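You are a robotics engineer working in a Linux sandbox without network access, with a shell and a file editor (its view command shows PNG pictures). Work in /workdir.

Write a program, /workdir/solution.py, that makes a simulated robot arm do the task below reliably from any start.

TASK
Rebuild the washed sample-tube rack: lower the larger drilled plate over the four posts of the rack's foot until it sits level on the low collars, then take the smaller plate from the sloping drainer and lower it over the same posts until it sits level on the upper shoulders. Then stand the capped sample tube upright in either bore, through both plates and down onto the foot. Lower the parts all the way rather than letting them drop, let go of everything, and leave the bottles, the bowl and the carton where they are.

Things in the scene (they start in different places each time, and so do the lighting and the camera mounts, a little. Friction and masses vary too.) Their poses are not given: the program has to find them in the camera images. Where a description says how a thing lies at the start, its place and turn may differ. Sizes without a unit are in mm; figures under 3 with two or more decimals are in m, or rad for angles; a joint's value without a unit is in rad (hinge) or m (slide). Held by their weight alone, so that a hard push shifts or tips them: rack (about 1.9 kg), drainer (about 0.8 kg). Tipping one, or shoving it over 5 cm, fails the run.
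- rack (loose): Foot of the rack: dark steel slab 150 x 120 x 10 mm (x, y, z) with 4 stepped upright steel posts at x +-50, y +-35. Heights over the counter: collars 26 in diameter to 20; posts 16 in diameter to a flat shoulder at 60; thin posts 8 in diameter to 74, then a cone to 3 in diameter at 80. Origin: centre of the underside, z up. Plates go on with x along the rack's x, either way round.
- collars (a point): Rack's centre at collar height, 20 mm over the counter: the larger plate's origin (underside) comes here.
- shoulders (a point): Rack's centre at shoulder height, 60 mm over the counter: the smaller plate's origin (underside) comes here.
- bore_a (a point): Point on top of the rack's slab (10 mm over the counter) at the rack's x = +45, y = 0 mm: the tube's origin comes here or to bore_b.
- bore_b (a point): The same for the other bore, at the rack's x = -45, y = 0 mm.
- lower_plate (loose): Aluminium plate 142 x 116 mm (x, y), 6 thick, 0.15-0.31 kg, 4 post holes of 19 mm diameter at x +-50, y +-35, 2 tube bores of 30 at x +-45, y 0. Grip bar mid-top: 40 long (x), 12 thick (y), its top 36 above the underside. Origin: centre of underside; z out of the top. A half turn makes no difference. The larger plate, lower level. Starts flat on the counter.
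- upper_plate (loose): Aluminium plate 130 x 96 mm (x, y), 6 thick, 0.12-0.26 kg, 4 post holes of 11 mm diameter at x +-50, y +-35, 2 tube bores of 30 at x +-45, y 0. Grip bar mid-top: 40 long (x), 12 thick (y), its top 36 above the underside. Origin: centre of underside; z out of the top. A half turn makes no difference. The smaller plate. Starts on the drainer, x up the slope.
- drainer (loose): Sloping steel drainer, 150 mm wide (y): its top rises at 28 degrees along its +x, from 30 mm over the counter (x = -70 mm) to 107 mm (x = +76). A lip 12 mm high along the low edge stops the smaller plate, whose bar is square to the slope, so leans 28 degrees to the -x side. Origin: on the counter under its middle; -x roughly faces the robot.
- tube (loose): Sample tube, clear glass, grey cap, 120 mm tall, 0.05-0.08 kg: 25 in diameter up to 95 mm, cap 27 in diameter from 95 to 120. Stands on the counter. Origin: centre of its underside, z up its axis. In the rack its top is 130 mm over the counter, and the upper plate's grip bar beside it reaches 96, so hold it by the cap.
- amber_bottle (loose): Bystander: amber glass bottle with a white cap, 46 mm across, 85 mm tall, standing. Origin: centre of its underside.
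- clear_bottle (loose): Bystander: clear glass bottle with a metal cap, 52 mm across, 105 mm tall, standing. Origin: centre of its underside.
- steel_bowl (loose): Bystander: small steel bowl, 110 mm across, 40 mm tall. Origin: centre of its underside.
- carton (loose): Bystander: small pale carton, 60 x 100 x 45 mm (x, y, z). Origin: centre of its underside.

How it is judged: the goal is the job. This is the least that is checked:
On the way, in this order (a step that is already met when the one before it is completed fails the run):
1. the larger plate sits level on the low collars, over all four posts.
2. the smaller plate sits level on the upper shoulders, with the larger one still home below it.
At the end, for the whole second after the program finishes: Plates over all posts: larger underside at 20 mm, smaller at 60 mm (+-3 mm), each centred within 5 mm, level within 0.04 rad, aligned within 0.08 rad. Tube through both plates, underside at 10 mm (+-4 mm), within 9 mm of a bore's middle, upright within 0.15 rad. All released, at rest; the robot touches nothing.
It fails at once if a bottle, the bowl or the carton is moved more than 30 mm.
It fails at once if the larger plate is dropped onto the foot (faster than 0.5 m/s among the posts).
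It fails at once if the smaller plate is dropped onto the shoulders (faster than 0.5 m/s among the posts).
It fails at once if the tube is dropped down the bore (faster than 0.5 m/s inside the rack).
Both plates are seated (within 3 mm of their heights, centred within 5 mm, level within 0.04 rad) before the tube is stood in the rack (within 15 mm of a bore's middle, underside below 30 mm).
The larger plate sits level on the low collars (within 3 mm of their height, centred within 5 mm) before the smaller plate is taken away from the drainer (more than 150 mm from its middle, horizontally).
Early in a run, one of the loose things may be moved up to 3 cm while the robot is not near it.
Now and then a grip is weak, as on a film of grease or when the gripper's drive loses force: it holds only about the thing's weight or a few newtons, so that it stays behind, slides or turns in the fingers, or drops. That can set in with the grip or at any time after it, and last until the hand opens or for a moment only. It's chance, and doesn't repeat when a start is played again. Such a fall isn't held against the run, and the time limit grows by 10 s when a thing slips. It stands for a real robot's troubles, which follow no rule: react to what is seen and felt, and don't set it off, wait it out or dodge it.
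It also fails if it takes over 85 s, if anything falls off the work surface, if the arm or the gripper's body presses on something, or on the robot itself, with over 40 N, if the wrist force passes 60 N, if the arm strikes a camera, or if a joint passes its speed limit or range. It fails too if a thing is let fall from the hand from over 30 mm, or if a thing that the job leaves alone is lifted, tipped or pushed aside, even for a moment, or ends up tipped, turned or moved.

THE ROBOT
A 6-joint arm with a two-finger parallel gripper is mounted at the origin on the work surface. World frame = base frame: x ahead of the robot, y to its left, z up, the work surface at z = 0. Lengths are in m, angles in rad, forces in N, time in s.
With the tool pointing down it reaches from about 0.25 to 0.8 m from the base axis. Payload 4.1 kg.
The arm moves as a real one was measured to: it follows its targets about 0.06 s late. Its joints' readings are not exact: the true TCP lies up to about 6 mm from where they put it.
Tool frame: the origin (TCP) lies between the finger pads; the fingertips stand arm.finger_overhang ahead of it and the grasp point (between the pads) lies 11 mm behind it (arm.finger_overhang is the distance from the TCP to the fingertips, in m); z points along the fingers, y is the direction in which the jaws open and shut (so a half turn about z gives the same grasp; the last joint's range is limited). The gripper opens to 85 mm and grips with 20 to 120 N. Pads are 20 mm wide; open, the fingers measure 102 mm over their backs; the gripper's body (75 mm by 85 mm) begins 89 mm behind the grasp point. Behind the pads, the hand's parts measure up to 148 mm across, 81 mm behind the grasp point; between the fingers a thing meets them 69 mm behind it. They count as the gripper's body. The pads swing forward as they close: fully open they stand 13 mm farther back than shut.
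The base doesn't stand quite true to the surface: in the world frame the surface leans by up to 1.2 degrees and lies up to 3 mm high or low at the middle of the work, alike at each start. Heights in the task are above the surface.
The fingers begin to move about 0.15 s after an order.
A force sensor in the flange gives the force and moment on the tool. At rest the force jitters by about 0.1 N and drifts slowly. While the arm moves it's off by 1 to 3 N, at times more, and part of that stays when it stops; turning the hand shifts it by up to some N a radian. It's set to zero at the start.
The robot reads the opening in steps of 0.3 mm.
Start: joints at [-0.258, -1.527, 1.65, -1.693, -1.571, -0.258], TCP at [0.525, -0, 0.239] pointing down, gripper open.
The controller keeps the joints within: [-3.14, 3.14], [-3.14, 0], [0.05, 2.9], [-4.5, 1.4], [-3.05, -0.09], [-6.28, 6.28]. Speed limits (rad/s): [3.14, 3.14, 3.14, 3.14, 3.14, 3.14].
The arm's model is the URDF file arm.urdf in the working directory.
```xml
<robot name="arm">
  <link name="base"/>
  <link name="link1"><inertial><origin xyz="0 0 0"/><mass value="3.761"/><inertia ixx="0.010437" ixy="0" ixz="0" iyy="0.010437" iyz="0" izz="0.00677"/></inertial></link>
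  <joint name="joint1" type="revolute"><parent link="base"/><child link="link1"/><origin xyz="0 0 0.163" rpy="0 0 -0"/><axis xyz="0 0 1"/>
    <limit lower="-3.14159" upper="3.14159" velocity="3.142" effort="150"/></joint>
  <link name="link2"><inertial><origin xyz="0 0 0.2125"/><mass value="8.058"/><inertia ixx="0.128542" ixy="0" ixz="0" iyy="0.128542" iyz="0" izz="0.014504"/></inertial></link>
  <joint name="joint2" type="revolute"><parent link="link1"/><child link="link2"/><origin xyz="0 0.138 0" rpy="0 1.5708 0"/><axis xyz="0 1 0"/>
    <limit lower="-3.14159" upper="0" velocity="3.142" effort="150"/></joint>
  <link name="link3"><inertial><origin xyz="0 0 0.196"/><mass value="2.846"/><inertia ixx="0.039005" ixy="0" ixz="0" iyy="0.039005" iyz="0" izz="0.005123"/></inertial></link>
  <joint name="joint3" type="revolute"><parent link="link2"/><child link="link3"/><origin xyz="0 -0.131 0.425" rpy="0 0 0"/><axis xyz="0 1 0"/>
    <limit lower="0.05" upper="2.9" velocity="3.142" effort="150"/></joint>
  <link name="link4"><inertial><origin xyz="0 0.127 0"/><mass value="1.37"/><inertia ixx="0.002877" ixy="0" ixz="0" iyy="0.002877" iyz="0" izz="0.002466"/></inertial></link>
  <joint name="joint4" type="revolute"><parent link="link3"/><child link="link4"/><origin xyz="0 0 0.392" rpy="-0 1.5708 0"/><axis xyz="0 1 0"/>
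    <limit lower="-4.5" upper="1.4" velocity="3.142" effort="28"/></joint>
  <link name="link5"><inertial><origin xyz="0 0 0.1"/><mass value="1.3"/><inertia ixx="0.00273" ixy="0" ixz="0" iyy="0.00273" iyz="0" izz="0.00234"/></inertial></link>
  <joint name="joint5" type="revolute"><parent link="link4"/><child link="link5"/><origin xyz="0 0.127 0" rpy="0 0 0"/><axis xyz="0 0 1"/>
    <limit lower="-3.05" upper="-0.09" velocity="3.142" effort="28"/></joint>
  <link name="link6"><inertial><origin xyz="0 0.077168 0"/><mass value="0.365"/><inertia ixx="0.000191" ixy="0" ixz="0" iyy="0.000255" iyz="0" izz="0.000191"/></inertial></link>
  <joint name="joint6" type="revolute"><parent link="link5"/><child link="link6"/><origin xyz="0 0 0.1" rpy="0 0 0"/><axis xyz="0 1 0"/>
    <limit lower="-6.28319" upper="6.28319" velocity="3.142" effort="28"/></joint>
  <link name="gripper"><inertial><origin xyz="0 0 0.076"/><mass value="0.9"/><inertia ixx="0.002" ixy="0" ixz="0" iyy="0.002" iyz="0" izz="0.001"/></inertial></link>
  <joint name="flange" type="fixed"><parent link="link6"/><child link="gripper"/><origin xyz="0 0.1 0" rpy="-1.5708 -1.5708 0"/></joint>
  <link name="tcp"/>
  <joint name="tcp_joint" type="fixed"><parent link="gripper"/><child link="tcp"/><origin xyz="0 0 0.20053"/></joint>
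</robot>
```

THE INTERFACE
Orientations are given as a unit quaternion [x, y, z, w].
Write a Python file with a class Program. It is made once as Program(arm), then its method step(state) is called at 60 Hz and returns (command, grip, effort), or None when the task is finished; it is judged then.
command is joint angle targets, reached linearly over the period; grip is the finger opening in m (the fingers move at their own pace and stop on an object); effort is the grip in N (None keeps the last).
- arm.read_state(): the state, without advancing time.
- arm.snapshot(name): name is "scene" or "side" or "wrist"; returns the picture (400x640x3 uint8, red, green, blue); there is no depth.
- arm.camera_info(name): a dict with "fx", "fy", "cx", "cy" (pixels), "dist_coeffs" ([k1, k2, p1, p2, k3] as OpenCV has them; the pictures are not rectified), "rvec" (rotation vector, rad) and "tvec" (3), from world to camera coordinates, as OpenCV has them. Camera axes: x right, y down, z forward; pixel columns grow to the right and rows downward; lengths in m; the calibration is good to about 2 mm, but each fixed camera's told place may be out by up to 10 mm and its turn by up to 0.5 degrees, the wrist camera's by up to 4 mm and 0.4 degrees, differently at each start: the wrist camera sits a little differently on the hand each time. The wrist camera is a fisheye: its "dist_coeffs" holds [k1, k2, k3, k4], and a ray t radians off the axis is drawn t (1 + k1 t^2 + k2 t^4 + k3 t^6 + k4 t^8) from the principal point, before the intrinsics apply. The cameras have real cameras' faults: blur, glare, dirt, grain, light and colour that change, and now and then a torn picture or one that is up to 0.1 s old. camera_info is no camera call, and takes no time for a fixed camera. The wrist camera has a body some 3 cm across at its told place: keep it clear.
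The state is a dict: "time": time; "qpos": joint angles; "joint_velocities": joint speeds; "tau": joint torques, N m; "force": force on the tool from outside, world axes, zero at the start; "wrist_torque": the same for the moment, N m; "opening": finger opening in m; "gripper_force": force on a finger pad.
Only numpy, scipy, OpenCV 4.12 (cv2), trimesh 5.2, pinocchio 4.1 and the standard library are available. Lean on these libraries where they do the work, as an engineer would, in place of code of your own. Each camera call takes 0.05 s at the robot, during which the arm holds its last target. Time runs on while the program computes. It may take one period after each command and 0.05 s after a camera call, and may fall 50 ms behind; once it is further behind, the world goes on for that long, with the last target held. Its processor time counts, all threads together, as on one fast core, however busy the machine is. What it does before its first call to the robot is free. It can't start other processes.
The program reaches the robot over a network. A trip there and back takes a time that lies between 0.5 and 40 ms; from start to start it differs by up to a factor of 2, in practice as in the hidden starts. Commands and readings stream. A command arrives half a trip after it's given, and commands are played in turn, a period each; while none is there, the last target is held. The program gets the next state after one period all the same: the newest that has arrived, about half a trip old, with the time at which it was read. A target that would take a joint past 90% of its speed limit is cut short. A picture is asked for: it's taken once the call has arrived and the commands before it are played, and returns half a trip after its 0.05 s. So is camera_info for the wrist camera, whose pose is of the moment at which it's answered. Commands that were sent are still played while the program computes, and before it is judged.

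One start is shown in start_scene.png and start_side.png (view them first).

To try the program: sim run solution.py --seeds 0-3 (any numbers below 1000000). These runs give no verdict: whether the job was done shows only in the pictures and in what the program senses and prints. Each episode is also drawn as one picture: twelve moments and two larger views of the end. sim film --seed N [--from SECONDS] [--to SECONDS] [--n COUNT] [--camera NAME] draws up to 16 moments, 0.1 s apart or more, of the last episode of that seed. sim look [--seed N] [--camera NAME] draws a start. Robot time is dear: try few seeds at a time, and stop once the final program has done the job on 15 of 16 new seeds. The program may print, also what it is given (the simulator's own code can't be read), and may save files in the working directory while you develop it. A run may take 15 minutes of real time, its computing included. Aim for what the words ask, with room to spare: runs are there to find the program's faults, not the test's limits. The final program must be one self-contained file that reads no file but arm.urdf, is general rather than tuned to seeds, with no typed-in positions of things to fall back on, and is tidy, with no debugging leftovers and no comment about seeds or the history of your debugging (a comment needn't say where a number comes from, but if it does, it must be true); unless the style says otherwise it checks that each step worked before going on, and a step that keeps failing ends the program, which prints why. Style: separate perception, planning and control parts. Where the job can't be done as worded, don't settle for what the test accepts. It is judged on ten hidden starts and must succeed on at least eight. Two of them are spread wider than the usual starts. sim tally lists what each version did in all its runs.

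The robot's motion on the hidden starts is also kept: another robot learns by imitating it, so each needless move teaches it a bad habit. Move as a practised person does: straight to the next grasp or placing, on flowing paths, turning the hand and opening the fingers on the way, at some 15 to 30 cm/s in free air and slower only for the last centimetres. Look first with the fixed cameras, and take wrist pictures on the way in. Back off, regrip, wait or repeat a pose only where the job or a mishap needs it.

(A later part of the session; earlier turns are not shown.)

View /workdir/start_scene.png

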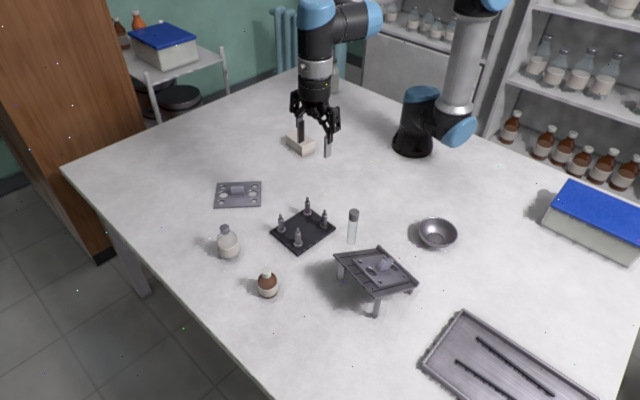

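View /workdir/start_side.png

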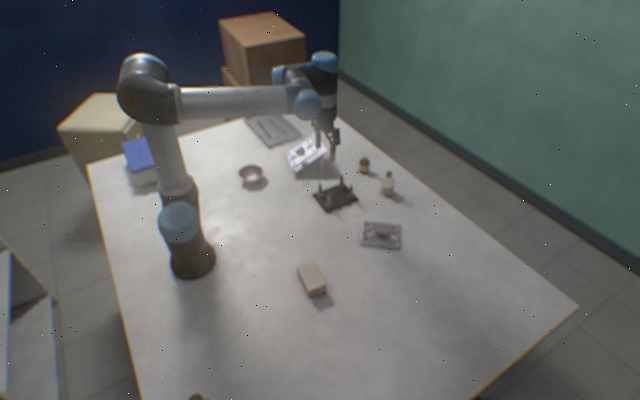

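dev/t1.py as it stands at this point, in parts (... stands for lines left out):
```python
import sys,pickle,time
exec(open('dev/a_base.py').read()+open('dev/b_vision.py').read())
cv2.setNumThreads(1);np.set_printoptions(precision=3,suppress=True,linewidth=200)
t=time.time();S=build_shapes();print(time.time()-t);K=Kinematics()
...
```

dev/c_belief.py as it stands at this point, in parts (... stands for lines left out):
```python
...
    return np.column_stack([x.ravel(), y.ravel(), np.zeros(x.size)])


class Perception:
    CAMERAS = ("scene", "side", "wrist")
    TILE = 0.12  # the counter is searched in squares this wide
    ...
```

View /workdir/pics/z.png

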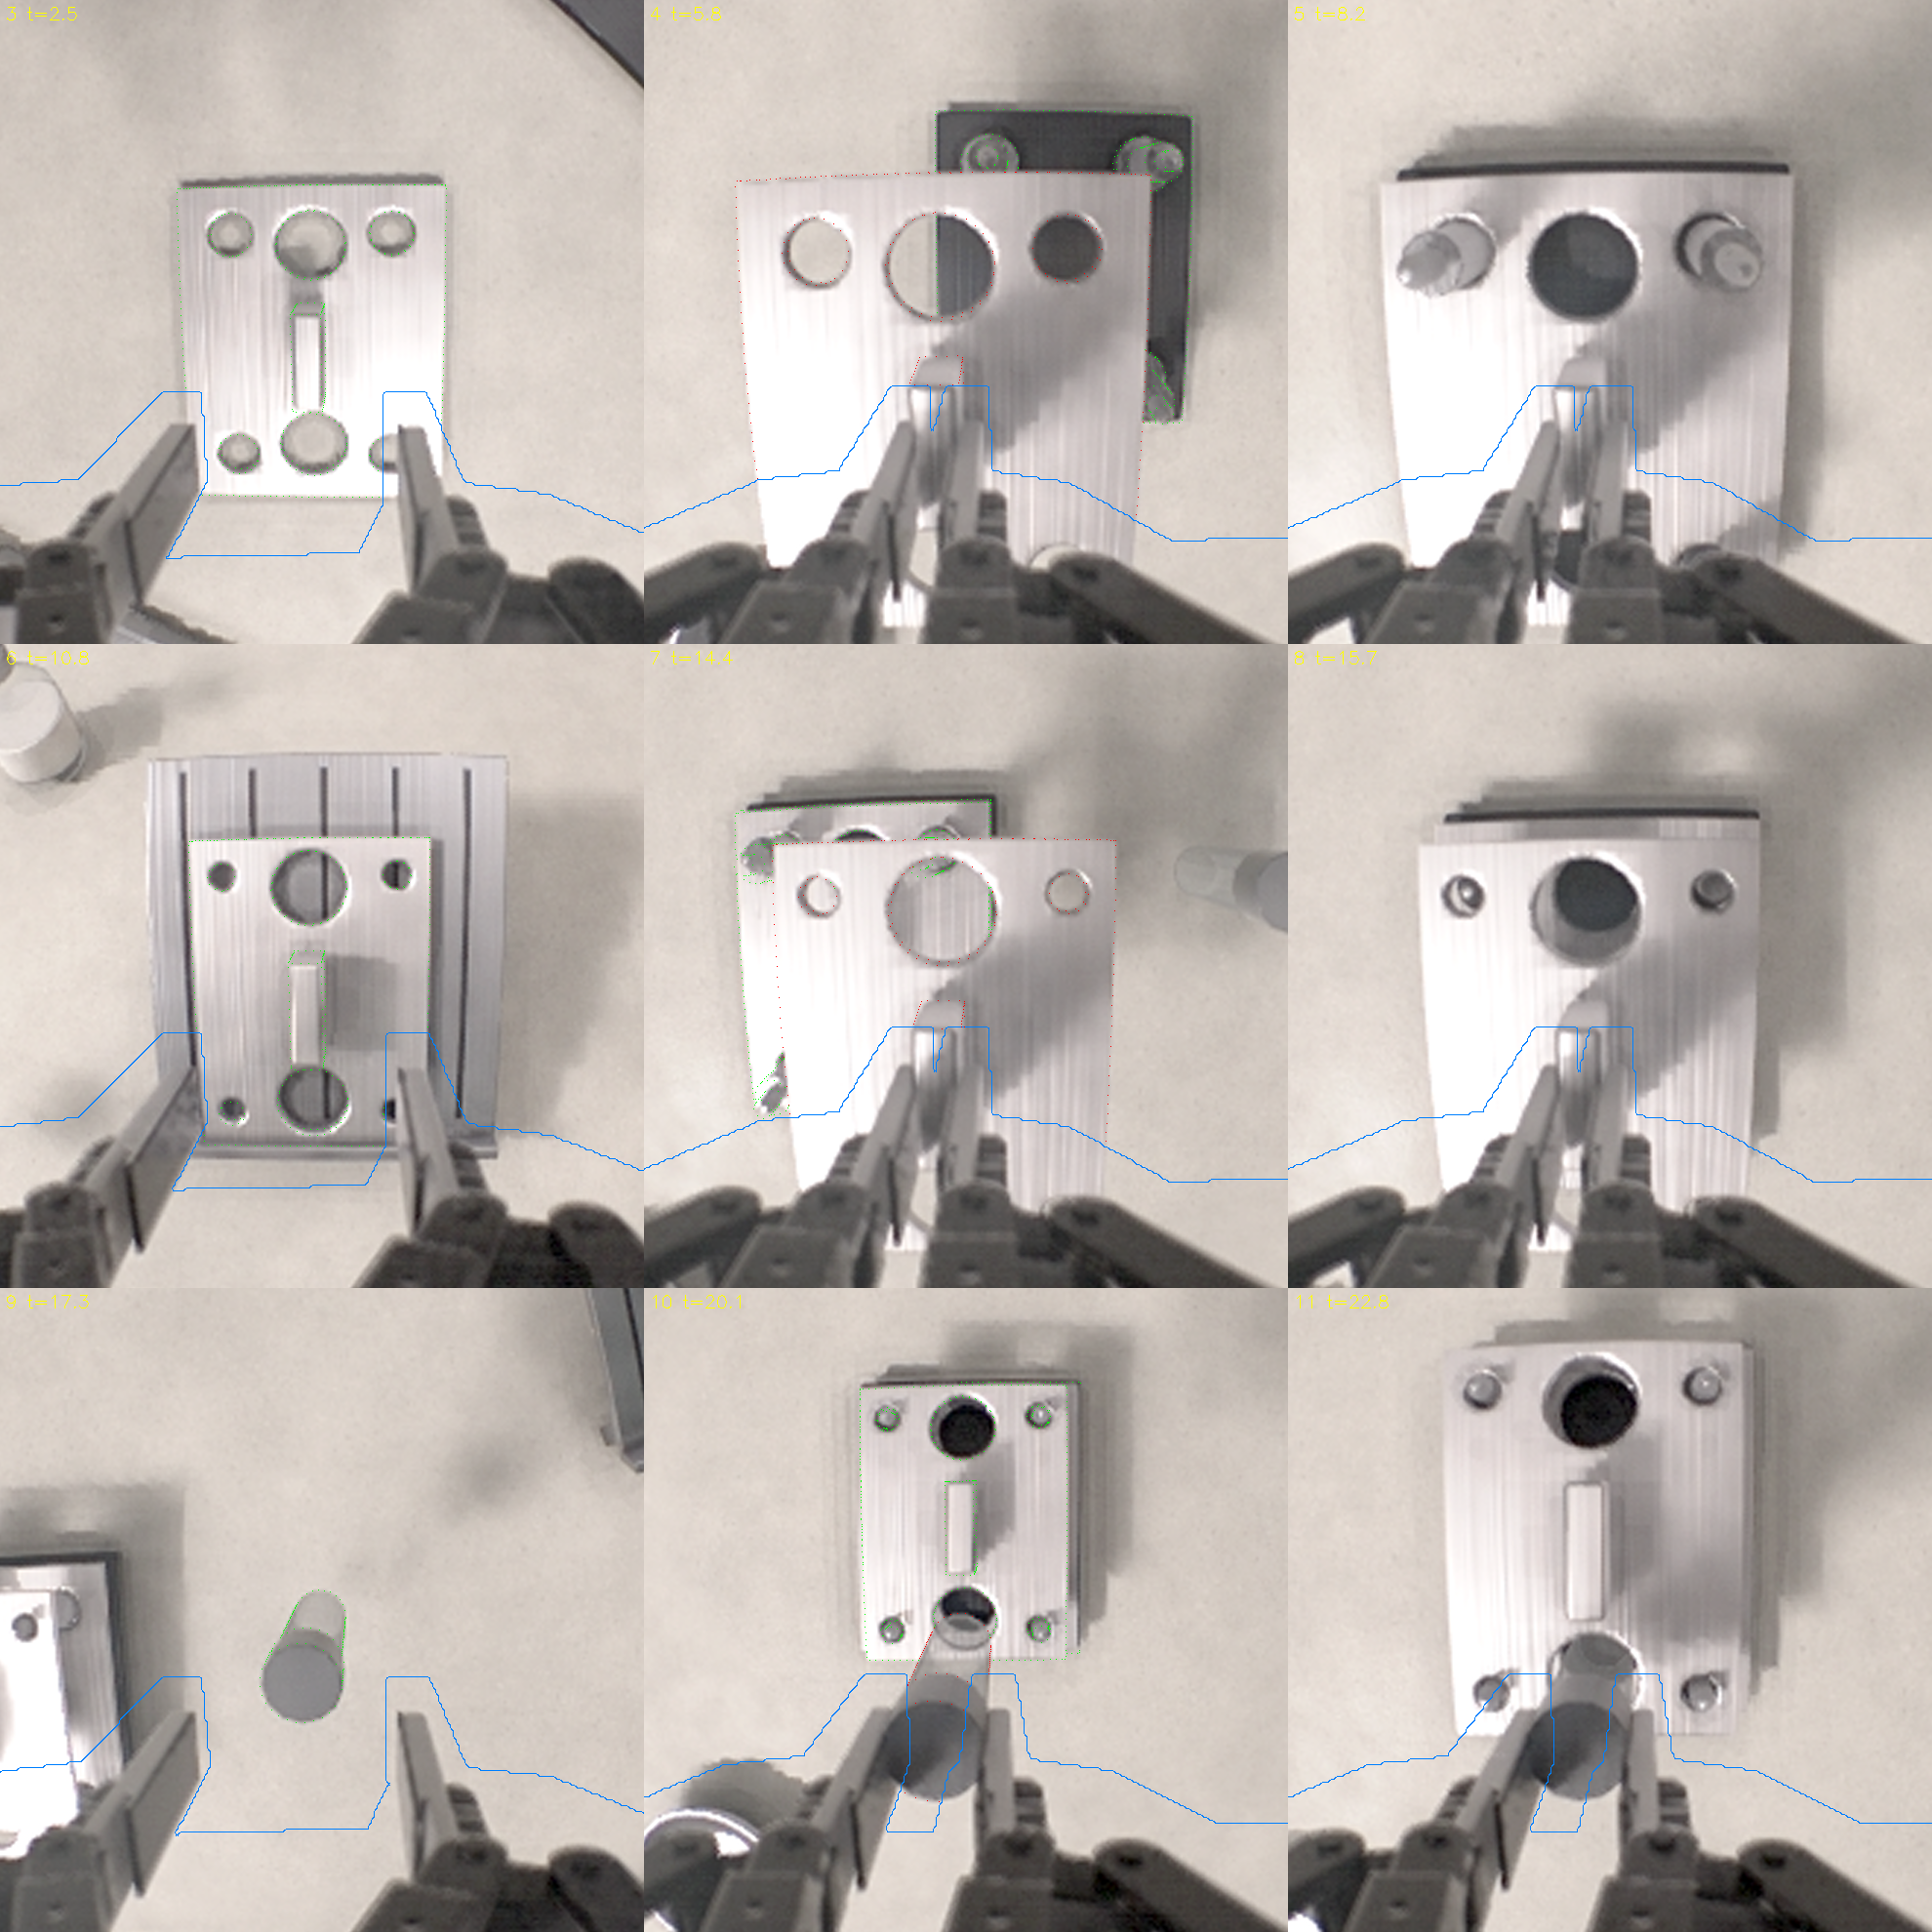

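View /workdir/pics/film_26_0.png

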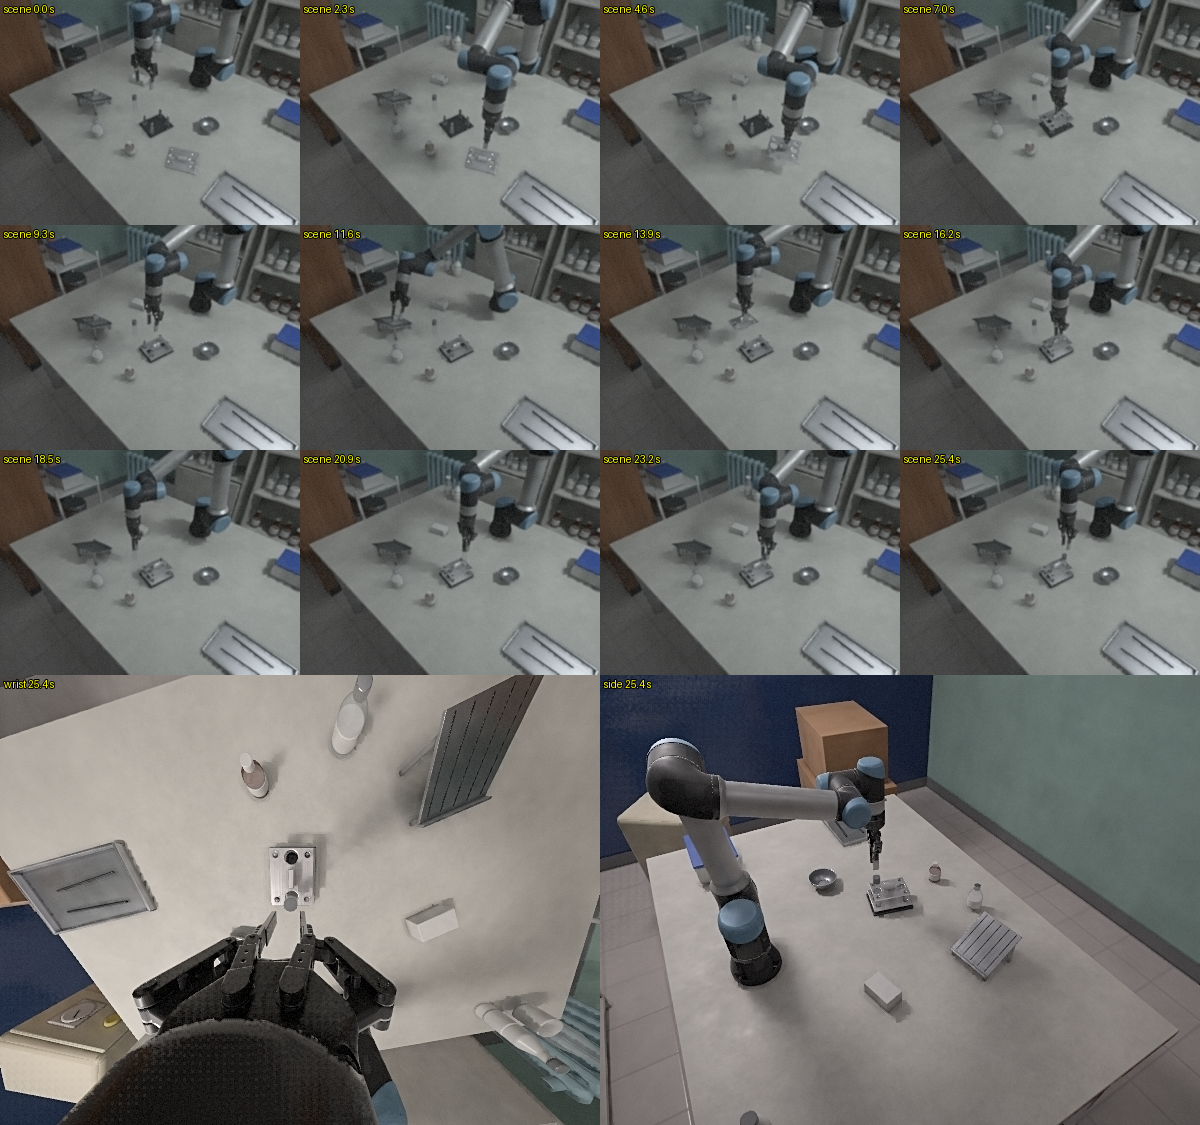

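```bash
cd /workdir; ls dev data | head -60; python3 - <<'E'
p='dev/b_vision.py';s=open(p).read()
a=s.index("def build_shapes");b=s.index("# ====",a)
s=s[:a]+'''def build_shapes():
    post_steps = [(26 * MM, SLAB_TOP, COLLAR_TOP), (16 * MM, COLLAR_TOP, SHOULDER_TOP),
                  (8 * MM, SHOULDER_TOP, 74 * MM)]
    lower, upper = (142 * MM, 116 * MM, 19 * MM), (130 * MM, 96 * MM, 11 * MM)
    rack = [Box((150 * MM, 120 * MM, SLAB_TOP))]
    rack += [Cylinder(x, y, *step) for x, y in POSTS for step in post_steps]
    half_built = rack + plate_solids(*lower, pose(COLLAR_TOP * Z))
    drainer = [Box((165 * MM, 150 * MM, 4 * MM), DECK_FOOT @ pose((82.5 * MM, 0, -4 * MM))),
               Box((4 * MM, 150 * MM, 12 * MM), DECK_FOOT @ pose(-2 * MM * X))]
    return {
        "rack": Shape(rack),
        "rack with lower": Shape(half_built),
        "rack with upper": Shape(half_built + plate_solids(*upper, pose(SHOULDER_TOP * Z))),
        "drainer": Shape(drainer),
        "drainer with upper": Shape(drainer + plate_solids(*upper, ON_DRAINER)),
        "lower": Shape(plate_solids(*lower)),
        "upper": Shape(plate_solids(*upper)),
        "tube": Shape([Cylinder(0, 0, 25 * MM, 0, 95 * MM),
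                       Cylinder(0, 0, 27 * MM, 95 * MM, TUBE_HEIGHT)]),
    }


'''+s[b:]
s=s.replace('''        self.centre = np.vstack([solid.edges(Z) for solid in solids])[:, :3].mean(axis=0)
''','''        self.points = np.vstack([solid.edges(Z) for solid in solids])[:, :3]
        self.centre = self.points.mean(axis=0)
''')
s=s.replace('''    def visible_edges(self, eye):''','''    def lowest(self, frame):
        return transform(frame, self.points)[:, 2].min()

    def visible_edges(self, eye):''')
s=s.replace('''that the picture confirms

''','''that the picture confirms

    def explained(self, covariance):
        """How much of the squared misfit a prior of this covariance lets the fit remove."""
        return self.evidence @ np.linalg.solve(self.information + inverse(covariance), self.evidence)

''')
s=s.replace("prior = np.linalg.inv(covariance)","prior = inverse(covariance)")
open(p,'w').write(s)
p='dev/a_base.py';s=open(p).read()
s=s.replace('''def inverse(frame):
    return np.linalg.inv(frame)


''','').replace("from scipy.ndimage","from numpy.linalg import inv as inverse\nfrom scipy.ndimage")
s=s.replace('''SLAB_TOP, COLLAR_TOP, SHOULDER_TOP, POST_TOP = 10 * MM, 20 * MM, 60 * MM, 80 * MM
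''','''SLAB_TOP, COLLAR_TOP, SHOULDER_TOP = 10 * MM, 20 * MM, 60 * MM
SEAT_HEIGHT = {"lower": COLLAR_TOP, "upper": SHOULDER_TOP, "tube": SLAB_TOP}
''')
s=s.replace('''FULL_OPENING = 85 * MM
''','''FULL_OPENING = 85 * MM
TITLES = {"rack": "rack", "drainer": "drainer", "lower": "larger plate", "upper": "smaller plate",
          "tube": "tube"}


class Mishap(Exception):
    """A step went wrong in a way that can be tried again."""


class GiveUp(Exception):
    """The job can't go on."""
''')
open(p,'w').write(s)

p='dev/c_belief.py';s=open(p).read()
s=s[:s.index("class Perception:")]+'''def is_seated(name, in_rack):
    """Whether a part with this pose in the rack's frame is home."""
    x, y, z = in_rack[:3, 3]
    lean = np.arccos(np.clip(in_rack[2, 2], -1, 1))
    if name == "tube":
        return np.hypot(abs(x) - BORE_X, y) < 7 * MM and abs(z - SLAB_TOP) < 6 * MM and lean < 0.14
    return (np.hypot(x, y) < 4 * MM and abs(z - SEAT_HEIGHT[name]) < 3 * MM and lean < 0.04
            and abs(in_rack[1, 0]) < 0.06)


class Perception:
    CAMERAS = ("scene", "side", "wrist")
    MIN_SUPPORT = {"scene": 0.36, "side": 0.30, "wrist": 0.42}
    FOOTPRINT = {"rack": 60 * MM, "drainer": 70 * MM, "lower": 55 * MM, "upper": 45 * MM,
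                 "tube": 15 * MM}  # radius of counter that a thing has to itself
    SURPRISE = 16  # chi-square beyond which a thing counts as having moved

    def __init__(self, arm, belief):
        self.arm, self.belief = arm, belief
        self.shapes = build_shapes()
        self.lenses = {}

    def set_up(self, joints):
        """Start the belief from the told camera poses and a level counter."""
        self.belief.put("counter", None, pose(0.55 * X), spread(0, 2, 0.7, 0))
        for camera in self.CAMERAS:
            info = self.arm.camera_info(camera)
            self.lenses[camera] = Lens(info, fisheye=camera == "wrist")
            eye = inverse(pose(info["tvec"], info["rvec"]))
            if camera == "wrist":
                mount = inverse(self.belief.frame("hand", joints)) @ eye
                self.belief.put(camera, "hand", mount, spread(2, 2, 0.2, 0.2))
            else:
                self.belief.put(camera, None, eye, spread(5, 5, 0.25, 0.25))

    def look(self, camera, state):
        """Take a picture. The arm must be at rest, in the given state."""
        picture = self.arm.snapshot(camera)
        lens, joints = self.lenses[camera], state["qpos"]
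        eye = self.belief.frame(camera, joints)
        mount = inverse(self.belief.frame("hand", joints)) @ eye
        covered = hand_mask(lens, mount, state["opening"], picture.shape[:2])
        return View(camera, lens, eye, joints, picture, covered)

    def look_all(self, state):
        return [self.look(camera, state) for camera in self.CAMERAS]

    # ---- what handling a part tells about it

    def note_grasped(self, name, joints):
        """The pads centre the part between them and square it to their faces."""
        local = inverse(self.belief.frame("hand", joints)) @ self.belief.frame(name)
        axis = unit(local[:3, 2] * (1, 0, 1))
        local[:3, :3] = np.column_stack([np.cross(-Y, axis), -Y, axis])
        local[1, 3] = 0
        deviations = np.r_[np.array([1, 0.5, 1]) * MM, np.radians([0.15, 0.4, 0.15])]
        self.belief.put(name, "hand", local, deviations)

    def note_seated(self, name, joints):
        in_rack = self.in_rack(name, joints)
        x = np.sign(in_rack[0, 3]) * BORE_X if name == "tube" else 0
        play = spread(2, 0.5, 2, 0) if name == "tube" else spread(0.7, 0.1, 0.05, 0.5)
        self.belief.put(name, "rack", pose((x, 0, SEAT_HEIGHT[name])), play)

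    def note_resting(self, name, frame, deviations):
        self.belief.put(name, "counter", inverse(self.belief.frame("counter")) @ frame, deviations)

    def in_rack(self, name, joints):
        return inverse(self.belief.frame("rack")) @ self.belief.frame(name, joints)

    # ---- following a thing whose pose is roughly known

    def track(self, view, name, may_have_moved=False):
        """Match a thing about where it is believed to be, and update the belief.

        Returns "unseen", "moved" or "confirmed".
        """
        belief, shape = self.belief, self._shape(name)
        view.eye = belief.frame(view.camera, view.joints)
        expected = belief.frame(name, view.joints)
        sensitivity = (belief.sensitivity(name, expected[:3, 3], view.joints)
                       - belief.sensitivity(view.camera, expected[:3, 3], view.joints))
        edge_bias = np.linalg.norm(view.eye_in(expected)) * spread(1.2, 2.5, 2, 0.4)
        tight = sensitivity @ belief.covariance @ sensitivity.T + np.diag(edge_bias ** 2)
        slack = self._slack(name) * may_have_moved
        own = sensitivity[:, belief.slots[name]] * slack
        loose = tight + own @ own.T

        start = self._rough_match(view, name, expected, loose)
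        fit = view.fit(shape, start, expected, loose, self._occluders(view, name, expected))
        if fit is None or fit.support < self.MIN_SUPPORT[view.camera]:
            return "unseen"
        if fit.explained(loose) - fit.explained(tight) > self.SURPRISE:
            belief.loosen(name, slack)
            belief.update(sensitivity, loose, fit)
            return "moved"
        belief.update(sensitivity, tight, fit)
        return "confirmed"

    def _shape(self, name):
        """The rack is matched together with the plates that it already holds."""
        plates = [part for part in ("lower", "upper") if self.belief.parent.get(part) == "rack"]
        return self.shapes[f"rack with {plates[-1]}" if name == "rack" and plates else name]

    def _slack(self, name):
        """How far a thing may have slipped between the pads, or been moved where it lies."""
        if self.belief.parent[name] == "hand":
            return np.r_[np.array([4, 0.3, 8]) * MM, np.radians([0.3, 12, 0.2])]
        if name == "upper":
            return spread(11, 2, 2, 5)
        return spread(11, 0.3, 0.1, 5)

    def _rough_match(self, view, name, expected, covariance):
        shape = self._shape(name)
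        reach = 3 * np.sqrt(np.diag(covariance))
        pixel = np.linalg.norm(view.eye_in(expected)) / view.lens.matrix[0, 0]
        if self.belief.parent[name] == "hand":
            hand = self.belief.frame("hand", view.joints)
            slipped = [hand @ pose(turn=swing * Y) @ pose(slide * Z) @ self.belief.local[name]
                       for swing in steps(0.6, 0.05) for slide in steps(20 * MM, 4 * MM)]
            shifts = np.outer(steps(10 * MM, pixel), hand[:3, 0])
            unmoved, _ = view.best_match(shape, [expected], level_shifts(2 * pixel, pixel))
            score, frame = view.best_match(shape, slipped, shifts)
            return frame if score > unmoved + 0.04 else expected
        frame = expected
        for share in (1, 0.25):
            turned = [nudged(frame, turn=yaw * Z) for yaw in steps(share * reach[5], 0.04)]
            _, frame = view.best_match(shape, turned, level_shifts(share * reach[:2].max(), pixel))
        return frame

    def _known_besides(self, name):
        return [other for other in TITLES if other != name and other in self.belief.local]

    def _occluders(self, view, name, frame):
        """The shapes and poses of the things near enough to hide part of this one."""
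        parent = self.belief.parent
        others = [(self.shapes[other], self.belief.frame(other, view.joints))
                  for other in self._known_besides(name)
                  if not parent[other] == name == "rack" and (name, other) != ("upper", "drainer")]
        return [other for other in others if np.linalg.norm((other[1] - frame)[:2, 3]) < 0.2]

    # ---- finding a thing that stands somewhere on the counter

    def discover(self, views, name):
        """Search the counter within the arm's reach. True if the thing was found."""
        shape = self.shapes["drainer with upper" if name == "drainer" else name]
        for view in views:
            view.eye = self.belief.frame(view.camera, view.joints)
        # The cameras agree better with every thing that they have all been matched to.
        disagreement = max(21 * MM / (1 + len(self._known_besides(name))), 6 * MM)
        found = []
        for view in views:
            found += [self._cross_check(views, shape, frame, disagreement)
                      for frame in self._scan_counter(view, name, shape)[:8]]
            score, frame = max(found, key=lambda match: match[0])
            if score > 0.55:
                break
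        self.note_resting(name, frame, spread(6, 0.1, 0.05, 2))
        self.belief.local[name][2, 3] = 0
        if name == "drainer":
            self.belief.put("upper", name, ON_DRAINER, spread(6, 2, 0.5, 2))
        return any([self.track(view, name) != "unseen" for view in views])

    def _scan_counter(self, view, name, shape, tile=0.12):
        """The best matching pose in each free square of the counter, the likeliest first."""
        counter = self.belief.frame("counter")
        taken = [(self.belief.frame(other)[:2, 3], self.FOOTPRINT[name] + self.FOOTPRINT[other])
                 for other in self._known_besides(name)]
        matches = []
        for x, y in product(np.arange(0.3, 0.8, tile), steps(0.48, tile)):
            shifts = level_shifts(tile / 2, 3 * MM)
            for centre, radius in taken:
                shifts = shifts[np.linalg.norm(shifts[:, :2] + (x, y) - centre, axis=1) > radius]
            if np.hypot(x, y) > 0.87 or len(shifts) == 0:
                continue
            yaws = {"tube": [0], "drainer": np.arctan2(y, x) / 2 + steps(1.2, 0.15)}.get(
                name, np.linspace(0, np.pi, 21, endpoint=False))
            place = np.r_[(x, y) - counter[:2, 3], 0]
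            frames = [counter @ pose(place, yaw * Z) for yaw in yaws]
            matches.append(view.best_match(shape, frames, shifts))
        return [frame for _, frame in sorted(matches, key=lambda match: -match[0])]

    @staticmethod
    def _cross_check(views, shape, frame, disagreement):
        """Mean score of a rough pose over cameras that disagree a little, and a better pose."""
        turned = [nudged(frame, turn=yaw * Z) for yaw in steps(0.06, 0.06)]
        scores, frames = zip(*(view.best_match(shape, turned, level_shifts(disagreement, 2 * MM))
                               for view in views))
        return np.mean(scores), frames[np.argmax(scores)]

    # ---- finding a part that has fallen

    def find_fallen(self, views, name, around):
        """Search near a point for a part in whatever way it may lie. True if it was found."""
        shape, tile = self.shapes[name], 0.08
        wrist = views[-1]
        centres = around * (1, 1, 0) + level_shifts(tile * (2 if name == "tube" else 1), tile)
        floor = self.belief.frame("counter")[2, 3] * Z
        shifts = level_shifts(tile / 2, 2 * MM)
        matches = [wrist.best_match(shape, pose(centre + floor) @ lies, shifts)
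                   for lies in self._ways_to_lie(name) for centre in centres]
        guesses = [frame for _, frame in sorted(matches, key=lambda match: -match[0])[:20]]
        guesses += [self.belief.frame("rack") @ pose((x, 0, SEAT_HEIGHT[name]))
                    for x in ((-BORE_X, BORE_X) if name == "tube" else (0,))]
        vague = np.diag(spread(6, 6, 6, 5) ** 2)
        fits = [wrist.fit(shape, guess, guess, vague, self._occluders(wrist, name, guess))
                for guess in guesses]
        rated = [self._rate(views, name, fit.frame) for fit in
                 sorted(filter(None, fits), key=lambda fit: -fit.support)[:8]]
        support, frame = max(rated, key=lambda rating: rating[0], default=(0, None))
        if support < 0.42:
            return False
        self.note_resting(name, frame, spread(2, 4, 3, 1))
        for view in reversed(views):
            self.track(view, name)
        return True

    def _ways_to_lie(self, name):
        """Groups of poses over the origin: a group has one lean and height, and every turn."""
        shape = self.shapes[name]
        if name == "tube":
            leans = {0: (0, 66), 0.4: (0, 10), 0.8: (0,), 1.2: (0, 50), np.pi / 2: (0, 66)}
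            spins, headings = [0], 36
        else:
            leans = {0: (0, 20, 40, 60, 80), 0.25: (0, 25, 50, 70), 0.5: (0, 30), 0.8: (0,)}
            spins, headings = np.linspace(0, np.pi, 21, endpoint=False), 8
        for lean, heights in leans.items():
            ways = np.linspace(0, 2 * np.pi, headings if lean else 1, endpoint=False)
            frames = [pose(turn=lean * np.array([np.cos(way), np.sin(way), 0]))
                      @ pose(turn=spin * Z) @ pose(-shape.centre) for way in ways for spin in spins]
            grounded = np.array([nudged(frame, -shape.lowest(frame) * Z) for frame in frames])
            for height in heights:
                yield pose(height * MM * Z) @ grounded

    def _rate(self, views, name, frame):
        """Refine a pose through all the views in turn; their mean support for it, and the pose."""
        covariance, total = np.diag(spread(2, 6, 3, 1) ** 2), 0
        for view in reversed(views):
            covariance = covariance + np.diag(spread(1.5, 1.5, 0.5, 0.3) ** 2)
            fit = view.fit(self.shapes[name], frame, frame, covariance,
                           self._occluders(view, name, frame))
            total += fit.support if fit else self.MIN_SUPPORT[view.camera]
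            if fit and fit.support > self.MIN_SUPPORT[view.camera]:
                frame, covariance = fit.frame, inverse(inverse(covariance) + fit.information)
        return total / len(views), frame


'''
open(p,'w').write(s)

p='dev/d_plan.py';s=open(p).read()
a=s.index("FREE_SPEED =");b=s.index("def rounded")
s=s[:a]+'''FREE_SPEED = 0.28
TURN_SPEED = 1.5
ACCELERATION = 0.9
FLIP = pose(turn=np.pi * X)
HALF_TURN = pose(turn=np.pi * Z)
APPROACH_OPENING = 55 * MM
EMPTY_HAND_HEIGHT = 155 * MM


@dataclass
class Handling:
    grasp_height: float  # of the TCP over the part's underside
    hover: float         # distance from the grasp at which the wrist picture is taken
    carry_height: float  # of the part's lowest point, to clear whatever is on its way
    play: float          # sideways, in its seat
    effort: float
    lowering: tuple      # (mm over the seat, speed): slow wherever it may meet something


HANDLING = {
    "lower": Handling(21 * MM, 120 * MM, 138 * MM, 1.5 * MM, 60,
                      ((3, 0.02), (14, 0.08), (28, 0.08), (38, 0.025), (43, 0.025), (60, 0.08),
                       (105, FREE_SPEED))),
    "upper": Handling(21 * MM, 90 * MM, 138 * MM, 1.5 * MM, 60,
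                      ((3, 0.02), (9, 0.035), (22, 0.035), (65, FREE_SPEED))),
    "tube": Handling(104 * MM, 60 * MM, 112 * MM, 2.5 * MM, 40,
                     ((3, 0.02), (10, 0.04), (19, 0.04), (32, 0.08), (42, 0.08), (53, 0.035),
                      (59, 0.035), (95, FREE_SPEED))),
}


'''+s[b:]
s=s[:s.index("def easing")]+'''def easing(frame, profile=((5, 0.06), (50, FREE_SPEED))):
    """A speed limit that depends on the distance from a frame, given as (mm, speed) pairs."""
    distances, speeds = np.transpose(profile)
    return lambda points: np.interp(np.linalg.norm(points - frame[:3, 3], axis=1),
                                    distances * MM, speeds)


def backed_off(tool, distance):
    return tool @ pose(-distance * Z)


def facing(frame, direction):
    """The frame or its half-turned twin, whichever has its x more nearly along a direction."""
    return frame if frame[:3, 0] @ direction >= 0 else frame @ HALF_TURN


def spun_towards(frame, direction):
    """The frame turned about its z so that its x points as nearly as it can in a direction."""
    x, y, _ = direction @ frame[:3, :3]
    return frame @ pose(turn=np.arctan2(y, x) * Z)


def outward(rack):
    """The rack's frame with its x away from the robot: the side that the wrist camera takes."""
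    return facing(rack, rack[:3, 3])


def short_of(goal, start, most):
    """The goal, drawn level towards the start by part of the way."""
    way = (start - goal)[:3, 3] * (1, 1, 0)
    return nudged(goal, unit(way) * min(most, np.linalg.norm(way) / 3))


def grasp_pose(name, part, heading):
    """The tool pose that grips a part, with the wrist camera towards heading if there's a choice."""
    if name != "tube":
        return facing(part, heading) @ pose(HANDLING[name].grasp_height * Z) @ FLIP
    lean = np.arccos(np.clip(part[2, 2], -1, 1))
    if lean < 0.2:
        return spun_towards(part, heading) @ pose(HANDLING[name].grasp_height * Z) @ FLIP
    # A fallen tube is taken at half its lean, so that the hand leans no more once it stands.
    cap = spun_towards(part, Z) @ pose((2 * MM, 0, HANDLING[name].grasp_height))
    return cap @ pose(turn=lean / 2 * Y) @ FLIP


def seat_pose(name, belief):
    """The tool pose at which the part in the hand is home. The tube takes the nearer bore."""
    rack = outward(belief.frame("rack"))
    home = rack @ pose(SEAT_HEIGHT[name] * Z)
    if name == "tube":
        bores = [transform(inverse(rack) @ outward(belief.frame(plate)), -BORE_X * X)
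                 for plate in ("lower", "upper")]
        home = home @ pose(np.mean(bores, axis=0) * (1, 1, 0))
    return home @ inverse(belief.local[name])


def hover_pose(name, grasp, start):
    """Where the wrist camera looks at a part on the way in to its grasp."""
    hover = short_of(backed_off(grasp, HANDLING[name].hover), start, 30 * MM)
    return nudged(hover, max(135 * MM - hover[2, 3], 0) * Z)


def entry_point(name, seat, rack):
    return seat[:3, 3] + (HANDLING[name].carry_height - SEAT_HEIGHT[name]) * rack[:3, 2]


def sighting_pose(name, seat, rack, start):
    """Where, on the way in to the seat, the wrist camera sees the rack past the held part."""
    above = nudged(seat, entry_point(name, seat, rack) - seat[:3, 3])
    return short_of(nudged(above, -35 * MM * outward(rack)[:3, 0]), start, 55 * MM)


def lookout_pose(point, heading):
    """A pose from which the wrist camera overlooks the surroundings of a point."""
    place = (point - 40 * MM * heading) * (1, 1, 0)
    place = unit(place) * np.clip(np.linalg.norm(place), 0.33, 0.72)
    return spun_towards(pose(place + 0.2 * Z), heading) @ FLIP


def hop_path(start, end, height, up):
    """Straight up to a height, and over to the end pose in the same sweep."""
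    rise = max(height - start[2, 3], 0)
    if rise < 5 * MM:
        return tool_path(start, end)
    return tool_path(start, end, [start[:3, 3] + rise * up], easing(start), (0.85 * rise, 0))


def reach_path(name, start, grasp):
    via = backed_off(grasp, 0.75 * HANDLING[name].hover)[:3, 3]
    return tool_path(start, grasp, [via], easing(grasp), (0, 30 * MM), radius=35 * MM)


def lowering_path(name, start, via, seat, up):
    """Through a point over the seat and down to a little past it, so that the seat is felt."""
    drop = np.linalg.norm(via - seat[:3, 3])
    return tool_path(start, nudged(seat, -5 * MM * up), [via],
                     easing(seat, HANDLING[name].lowering), (0, drop),
                     radius=30 * MM if name == "tube" else 45 * MM)


def search_offsets(play):
    """Sideways offsets to try, in widening rings, for a part that lands on a rim."""
    return [radius * play * np.array([np.cos(angle), np.sin(angle), 0])
            for radius, count in ((1, 5), (2, 9))
            for angle in np.arange(count) * 4 * np.pi / count]


'''
s=s.replace("first, last = np.minimum(steady, 0.4 * run[-1])","first, last = np.minimum(steady, 0.6 * run[-1])")
s=s.replace('''steady gives the lengths at the path's two ends
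    over which the hand doesn't turn.''','''steady gives a length at the path's start or
    at its end over which the hand doesn't turn.''')
open(p,'w').write(s)
E
cat > dev/e_control.py <<'E'
# ======================================================================================
# Control
# ======================================================================================

class Controller:
    """Motion primitives: generators that yield one robot command a period."""

    TOUCH_FORCE = 7.0   # upward push that counts as having landed on something
    BUMP_FORCE = 25.0   # push in any direction that stops every move
    EMPTY_OPENING = 4 * MM

    def __init__(self, kinematics, belief, state):
        self.kinematics, self.belief, self.state = kinematics, belief, state
        self.target = np.array(state["qpos"])
        self.grip, self.effort = FULL_OPENING, None
        self.push = np.zeros(3)  # change in the wrist force over the latest move

    @property
    def joints(self):
        return self.state["qpos"]

    @property
    def tool(self):
        """The commanded tool pose."""
        return self.belief.frame("hand", self.target)

    @property
    def lost_grip(self):
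        return self.grip == 0 and self.state["opening"] < self.EMPTY_OPENING

    def command(self):
        return self.target, self.grip, self.effort

    def hold(self, seconds):
        for _ in range(round(seconds / PERIOD)):
            yield self.command()

    def follow(self, path, until_touch=False):
        """Stream a path to the arm. True if it ended early, on the touch that was asked for."""
        offsets, resting_force = self.belief.joint_offsets, self.state["force"]
        stride = np.zeros(6)
        for tool in path:
            self.push = self.state["force"] - resting_force
            if self.lost_grip:
                yield from self._brake(stride)
                raise Mishap("it slipped out of the fingers")
            if until_touch and self.push[2] > self.TOUCH_FORCE:
                self.target = np.array(self.joints)
                return True
            if np.linalg.norm(self.push) > self.BUMP_FORCE:
                self.target = np.array(self.joints)
                raise Mishap("the hand met resistance")
            joints = self.kinematics.solve(tool, self.target + offsets)
            if joints is None:
                raise GiveUp("the path leaves the arm's reach")
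            stride = joints - offsets - self.target
            self.target = self.target + stride
            yield self.command()
        return False

    def _brake(self, stride):
        for share in np.linspace(0.9, 0, 8):
            self.target = self.target + share * stride
            yield self.command()

    def close(self, effort):
        """Shut the fingers, and wait until they have stopped."""
        self.grip, self.effort = 0, effort
        openings = [self.state["opening"]]
        while len(openings) * PERIOD < 1.5:
            yield self.command()
            openings.append(self.state["opening"])
            if openings[0] - openings[-1] > 2 * MM and np.ptp(openings[-5:]) < 0.4 * MM:
                break

    def release(self):
        """Open the fingers, and wait until they are clear of what they held."""
        clear = min(self.state["opening"] + 10 * MM, APPROACH_OPENING - 3 * MM)
        self.grip = APPROACH_OPENING
        for _ in range(round(1.5 / PERIOD)):
            if self.state["opening"] > clear:
                return
            yield self.command()
        raise GiveUp("the fingers don't open")


E
cat > dev/f_job.py <<'E'
# ======================================================================================
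# The job
# ======================================================================================

class Job:
    ATTEMPTS = 4
    SETTLING = 0.1  # a picture may be this old, so the arm rests as long before one
    SEAT_TOLERANCE = 3 * MM

    def __init__(self, perception, controller):
        self.perception, self.belief, self.control = perception, perception.belief, controller
        self.picked_from = None

    @property
    def rack(self):
        return outward(self.belief.frame("rack"))

    @property
    def up(self):
        return self.belief.frame("counter")[:3, 2]

    def run(self):
        try:
            yield from self.survey()
            for name in ("lower", "upper", "tube"):
                yield from self.install(name)
            print("Done: both plates are seated and the tube stands in the rack.")
        except GiveUp as reason:
            print(f"Stopped: {reason}.")

    def survey(self):
        self.perception.set_up(self.control.joints)
        missing = ["rack", "drainer", "lower", "tube"]
        for _ in range(self.ATTEMPTS):
            views = self.perception.look_all(self.control.state)
            while missing and self.perception.discover(views, missing[0]):
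                missing.pop(0)
            if not missing:
                return
            yield from self.control.hold(self.SETTLING)
        raise GiveUp(f"no camera shows the {TITLES[missing[0]]}")

    def install(self, name):
        """Bring one part to its seat, starting over from wherever it lies after a mishap."""
        self.picked_from = None
        for attempt in range(self.ATTEMPTS):
            try:
                if attempt > 0 and (yield from self.recover(name)):
                    return
                yield from self.pick(name)
                yield from self.carry(name)
                yield from self.lower(name)
                self.perception.note_seated(name, self.control.joints)
                yield from self.control.release()
                if name == "tube":
                    yield from self.inspect()
                return
            except Mishap as mishap:
                print(f"{self.control.state['time']:.1f} s, {TITLES[name]}: {mishap}.")
        raise GiveUp(f"the {TITLES[name]} is not seated after {self.ATTEMPTS} attempts")

    def sight(self, *names):
        """Measure things with the wrist camera, again if one surprises. Returns the ones seen."""
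        yield from self.control.hold(self.SETTLING)
        outcomes = dict.fromkeys(names)
        for _ in range(3):
            doubtful = [name for name in names if outcomes[name] != "confirmed"]
            if doubtful:
                view = self.perception.look("wrist", self.control.state)
                for name in doubtful:
                    outcomes[name] = self.perception.track(view, name, may_have_moved=True)
                yield self.control.command()
        return [name for name in names if outcomes[name] != "unseen"]

    def hop(self, goal, height=EMPTY_HAND_HEIGHT):
        yield from self.control.follow(hop_path(self.control.tool, goal, height, self.up))

    def pick(self, name):
        control = self.control
        control.grip = APPROACH_OPENING
        grasp = grasp_pose(name, self.belief.frame(name), (self.rack + control.tool)[:3, 0])
        hover = hover_pose(name, grasp, control.tool)
        nearby = np.linalg.norm((grasp - control.tool)[:2, 3]) < 40 * MM
        yield from self.hop(hover, 0 if nearby else EMPTY_HAND_HEIGHT)
        if not (yield from self.sight(name)):
            raise Mishap("it is not where it was expected")
        grasp = grasp_pose(name, self.belief.frame(name), grasp[:3, 0])
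        if (yield from control.follow(reach_path(name, control.tool, grasp), until_touch=True)):
            if np.linalg.norm((grasp - control.tool)[:3, 3]) > 5 * MM:
                raise Mishap("the fingers landed on something")
        yield from control.close(HANDLING[name].effort)
        if control.lost_grip or control.state["opening"] > HANDLING[name].width + 3 * MM:
            raise Mishap("the fingers didn't close on it")
        self.picked_from = self.belief.frame(name)
        self.perception.note_grasped(name, control.joints)

    def carry(self, name):
        start = self.control.tool
        hang = start[2, 3] - self.perception.shapes[name].lowest(self.picked_from)
        goal = sighting_pose(name, seat_pose(name, self.belief), self.rack, start)
        yield from self.hop(goal, HANDLING[name].carry_height + hang)
        seen = yield from self.sight(name, "rack")
        if "rack" not in seen and not self.control.lost_grip:
            raise GiveUp("the wrist camera doesn't show the rack")

    def lower(self, name):
        """Lower the held part until it rests on its seat, feeling for the way in if it snags."""
        control, play = self.control, HANDLING[name].play
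        seat = seat_pose(name, self.belief)
        via, offset = entry_point(name, seat, self.rack), np.zeros(3)
        for next_offset in search_offsets(play):
            path = lowering_path(name, control.tool, via, seat, self.up)
            touched = yield from control.follow(path, until_touch=True)
            if touched and abs(self.height_over_seat(name)) < self.SEAT_TOLERANCE:
                return
            # Either it has snagged, or it has slid in the fingers: the camera tells which.
            seen = yield from self.sight(name)
            height = self.height_over_seat(name)
            if seen and abs(height) < self.SEAT_TOLERANCE:
                return
            if not touched and not seen or height < 0:
                raise Mishap("its seat was neither felt nor seen")
            print(f"The {TITLES[name]} stopped {height / MM:.0f} mm over its seat; shifting it.")
            sideways = control.push * (1, 1, 0)
            guided = np.linalg.norm(sideways) > 0.5 * control.TOUCH_FORCE
            offset = offset + play * unit(sideways) if guided else next_offset
            seat = nudged(seat_pose(name, self.belief), offset)
            swing = np.linalg.norm(twist_between(control.tool, seat)[3:])
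            eased = nudged(seat, (height + 3 * MM + 70 * MM * swing) * self.up)
            yield from control.follow(tool_path(control.tool, eased, speed=easing(eased)))
            yield from control.hold(self.SETTLING)
            via = eased[:3, 3]
        raise GiveUp(f"the {TITLES[name]} doesn't go down to its seat")

    def height_over_seat(self, name):
        return self.perception.in_rack(name, self.control.joints)[2, 3] - SEAT_HEIGHT[name]

    def inspect(self):
        """Lift the hand clear of the finished rack and see that the tube has stayed in it."""
        start = self.control.tool
        end = nudged(start, 60 * MM * self.up)
        yield from self.control.follow(tool_path(start, end, speed=easing(start)))
        seen = yield from self.sight("tube")
        if not (seen and is_seated("tube", self.perception.in_rack("tube", self.control.joints))):
            raise Mishap("it is not seen standing in the bore")

    def recover(self, name):
        """Empty the hand and find the part again. True if it turns out to be on its seat."""
        control, perception = self.control, self.perception
        if self.belief.parent[name] == "hand" and control.grip == 0 and not control.lost_grip:
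            yield from self.set_down(name)
        last_seen = self.belief.frame(name, control.joints)
        origin, self.picked_from = self.picked_from, None
        stayed_behind = origin is not None and np.linalg.norm((last_seen - origin)[:3, 3]) < 0.1
        perception.note_resting(name, origin if stayed_behind else last_seen, spread(3, 1, 0.3, 2))
        yield from control.release()
        if stayed_behind:
            return False
        place = last_seen[:3, 3]
        for _ in range(2):
            yield from self.hop(lookout_pose(place, unit(control.tool[:3, 0] * (1, 1, 0))))
            yield from control.hold(self.SETTLING)
            views = perception.look_all(control.state)
            if perception.find_fallen(views, name, place):
                seated = is_seated(name, perception.in_rack(name, control.joints))
                if seated:
                    perception.note_seated(name, control.joints)
                return seated
            if perception.discover(views, name):
                place = self.belief.frame(name)[:3, 3]
        raise GiveUp(f"the {TITLES[name]} can't be found in a pose that can be gripped")

    def set_down(self, name):
        """Lower the held part onto whatever is under it."""
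        start = self.control.tool
        gap = self.perception.shapes[name].lowest(self.belief.frame(name, self.control.joints))
        end = nudged(start, -(gap + 10 * MM) * self.up)
        yield from self.control.follow(tool_path(start, end, speed=lambda points: 0.04), True)


class Program:
    def __init__(self, arm):
        cv2.setNumThreads(1)
        self.kinematics = Kinematics()
        self.perception = Perception(arm, Belief(self.kinematics))
        self.controller = self.commands = None

    def step(self, state):
        if self.controller is None:
            self.controller = Controller(self.kinematics, self.perception.belief, state)
            self.commands = Job(self.perception, self.controller).run()
        self.controller.state = state
        return next(self.commands, None)
E
python3 - <<'E'
p='/workdir/dev/d_plan.py';s=open(p).read()
s=s.replace("    grasp_height: float","    width: float         # between the pads\n    grasp_height: float").replace("Handling(21","Handling(12 * MM, 21").replace("Handling(104","Handling(27 * MM, 104")
open(p,'w').write(s)
p='/workdir/dev/z_log.py';s=open(p).read()
s=s.replace("_P=Program",'''_ns=Perception.note_seated
def ns(s,n,q):
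    F=np.array([x[0]['wrist_torque'] for x in LOG['st'][-(45 if n=='upper' else 80):-14]])
    print('SEAT',n,show(s.in_rack(n,q)),'rub %.2f'%np.ptp(F,axis=0).max(),'t %.1f'%LOG['st'][-1][0]['time']); _ns(s,n,q)
Perception.note_seated=ns
_P=Program''').replace("    if v.id>2:","    if v.id>2 and (r!='confirmed' or LOG['tracks'][-1][5]<.55):").replace("print('ID',h)","print('ID',h,np.array([t[5] for t in LOG['tracks'] if t[0]>2]))")
open(p,'w').write(s)
E
sed -i 's#; cat data/last.log; #; grep -v -e "printed:" data/last.log | sed "s/(forces.*limit)//"; #' dev/go.sh; dev/go.sh 0-5 B
```

```text
data:
A0.pkl
A1.pkl
all.log
last.log
probe0.log
s0.pkl
s1.pkl
s10.pkl
s11.pkl
s12.pkl
s13.pkl
s14.pkl
s15.pkl
s16.pkl
s17.pkl
s18.pkl
s19.pkl
s2.pkl
s20.pkl
s21.pkl
s22.pkl
s23.pkl
s3.pkl
s4.pkl
s5.pkl
s6.pkl
s7.pkl
s8.pkl
s9.pkl

dev:
a_base.py
b_vision.py
c_belief.py
d_plan.py
e_control.py
f_job.py
go.sh
lib.py
logged.py
probe0.py
s.py
t1.py
t2.py
v.py
z_log.py
seed 0: ran (24.59 s, 0.68 s of it while the program computed)
  peaks : {'wrist_N': 13.48, 'joint_speed': 0.62}
    SEAT lower [   0.2    0.    21.3   -0.     0.  -180. ] rub 0.05 t 8.0
    14.1 6 wrist upper confirmed 0.52 d [-0.1 -0.2 -0.4] [ 0. -0. -0.]
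    SEAT upper [  0.1   0.   61.8  -0.    0.  180. ] rub 0.04 t 15.6
    19.9 8 wrist rack moved 0.65 d [-1.1  3.1 -0. ] [0.1 0.1 0.2]
    SEAT tube [  44.9    0.     9.     0.    -0.  -180. ] rub 0.05 t 22.1
    Done: both plates are seated and the tube stands in the rack.
    ID 9248d9 [0.68 0.62 0.67 0.73 0.52 0.63 0.86 0.84 0.65 0.71 0.68]
seed 1: ran (25.46 s, 0.5 s of it while the program computed)
  peaks : {'wrist_N': 12.17, 'joint_speed': 0.61}
    SEAT lower [-0.1  0.  21.4  0.   0.  -0. ] rub 0.03 t 7.8
    14.8 6 wrist rack confirmed 0.54 d [0.3 0.7 0.1] [ 0.1  0.1 -0. ]
    SEAT upper [-0.1  0.  62.   0.   0.   0. ] rub 0.03 t 16.4
    SEAT tube [-45.   0.  10.   0.   0.   0.] rub 0.03 t 23.0
    Done: both plates are seated and the tube stands in the rack.
    ID b66bb1 [0.62 0.71 0.67 0.74 0.58 0.54 0.83 0.86 0.68 0.58]
seed 2: ran (24.89 s, 0.7 s of it while the program computed)
  peaks : {'wrist_N': 10.41, 'joint_speed': 0.28}
    6.1 4 wrist rack moved 0.65 d [ 9.4 27.9 -0.7] [0.  0.1 0.1]
    SEAT lower [   0.1   -0.    22.1    0.     0.  -180. ] rub 0.03 t 8.2
    SEAT upper [   0.1    0.    61.6   -0.     0.  -180. ] rub 0.03 t 16.1
    SEAT tube [ 45.    0.   10.3   0.   -0.  180. ] rub 0.03 t 22.4
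    Done: both plates are seated and the tube stands in the rack.
    ID 907817 [0.64 0.66 0.65 0.67 0.71 0.6  0.58 0.79 0.83 0.64 0.56]
seed 3: ran (24.51 s, 0.49 s of it while the program computed)
  peaks : {'wrist_N': 10.02, 'joint_speed': 0.41}
    SEAT lower [ 0.   0.  20.7  0.   0.  -0. ] rub 0.03 t 8.3
    14.2 6 wrist rack confirmed 0.54 d [0.9 0.9 0.3] [0.1 0.1 0.1]
    SEAT upper [-0.2 -0.1 62.9 -0.  -0.  -0.1] rub 0.03 t 15.9
    19.8 9 wrist rack moved 0.60 d [2.5 1.1 0. ] [ 0.  -0.2 -0.2]
    SEAT tube [-45.1  -0.   10.4  -0.    0.   -0. ] rub 0.15 t 22.0
    Done: both plates are seated and the tube stands in the rack.
    ID d109a6 [0.61 0.66 0.66 0.7  0.6  0.54 0.59 0.75 0.82 0.6  0.61 0.63]
seed 4: ran (23.24 s, 0.57 s of it while the program computed)
  peaks : {'wrist_N': 12.06, 'joint_speed': 0.57}
    SEAT lower [  0.1  -0.   21.2   0.    0.  180. ] rub 0.05 t 8.1
    12.9 6 wrist upper confirmed 0.51 d [ 0.7 -0.1  0.7] [ 0.  -0.1 -0.1]
    SEAT upper [ -0.    0.   61.6  -0.   -0.  180. ] rub 0.03 t 14.5
    SEAT tube [  45.     0.     9.7    0.    -0.  -180. ] rub 0.04 t 20.8
    Done: both plates are seated and the tube stands in the rack.
    ID 9e4277 [0.65 0.68 0.72 0.63 0.51 0.6  0.84 0.93 0.62 0.62]
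seed 5: ran (25.67 s, 0.64 s of it while the program computed)
  peaks : {'wrist_N': 10.72, 'joint_speed': 0.37}
    2.6 3 wrist lower confirmed 0.52 d [ 0.7  1.8 -0.1] [0.  0.1 0.2]
    6.7 4 wrist rack moved 0.68 d [ 19.  -13.9   0.2] [-0.   0.   0.1]
    SEAT lower [   0.1    0.    21.2   -0.     0.  -180. ] rub 0.09 t 8.9
    15.0 7 wrist upper moved 0.60 d [-2.2 -0.  -3.9] [ 0.5  2.9 -0.1]
    15.0 7 wrist rack confirmed 0.54 d [-0.4 -0.1 -0. ] [0.  0.  0.1]
    SEAT upper [  0.    0.   61.4  -0.    0.  180. ] rub 0.07 t 16.7
    SEAT tube [  45.     0.     9.7   -0.     0.  -180. ] rub 0.10 t 23.2
    Done: both plates are seated and the tube stands in the rack.
    ID d8334a [0.52 0.68 0.68 0.68 0.65 0.6  0.54 0.6  0.86 0.93 0.63 0.71]
seed 0 drawn, picture: /workdir/pics/film_32_0.png
seed 1 drawn, picture: /workdir/pics/film_32_1.png
seed 2 drawn, picture: /workdir/pics/film_32_2.png
seed 3 drawn, picture: /workdir/pics/film_32_3.png
seed 4 drawn, picture: /workdir/pics/film_32_4.png
seed 5 drawn, picture: /workdir/pics/film_32_5.png
6 run
```

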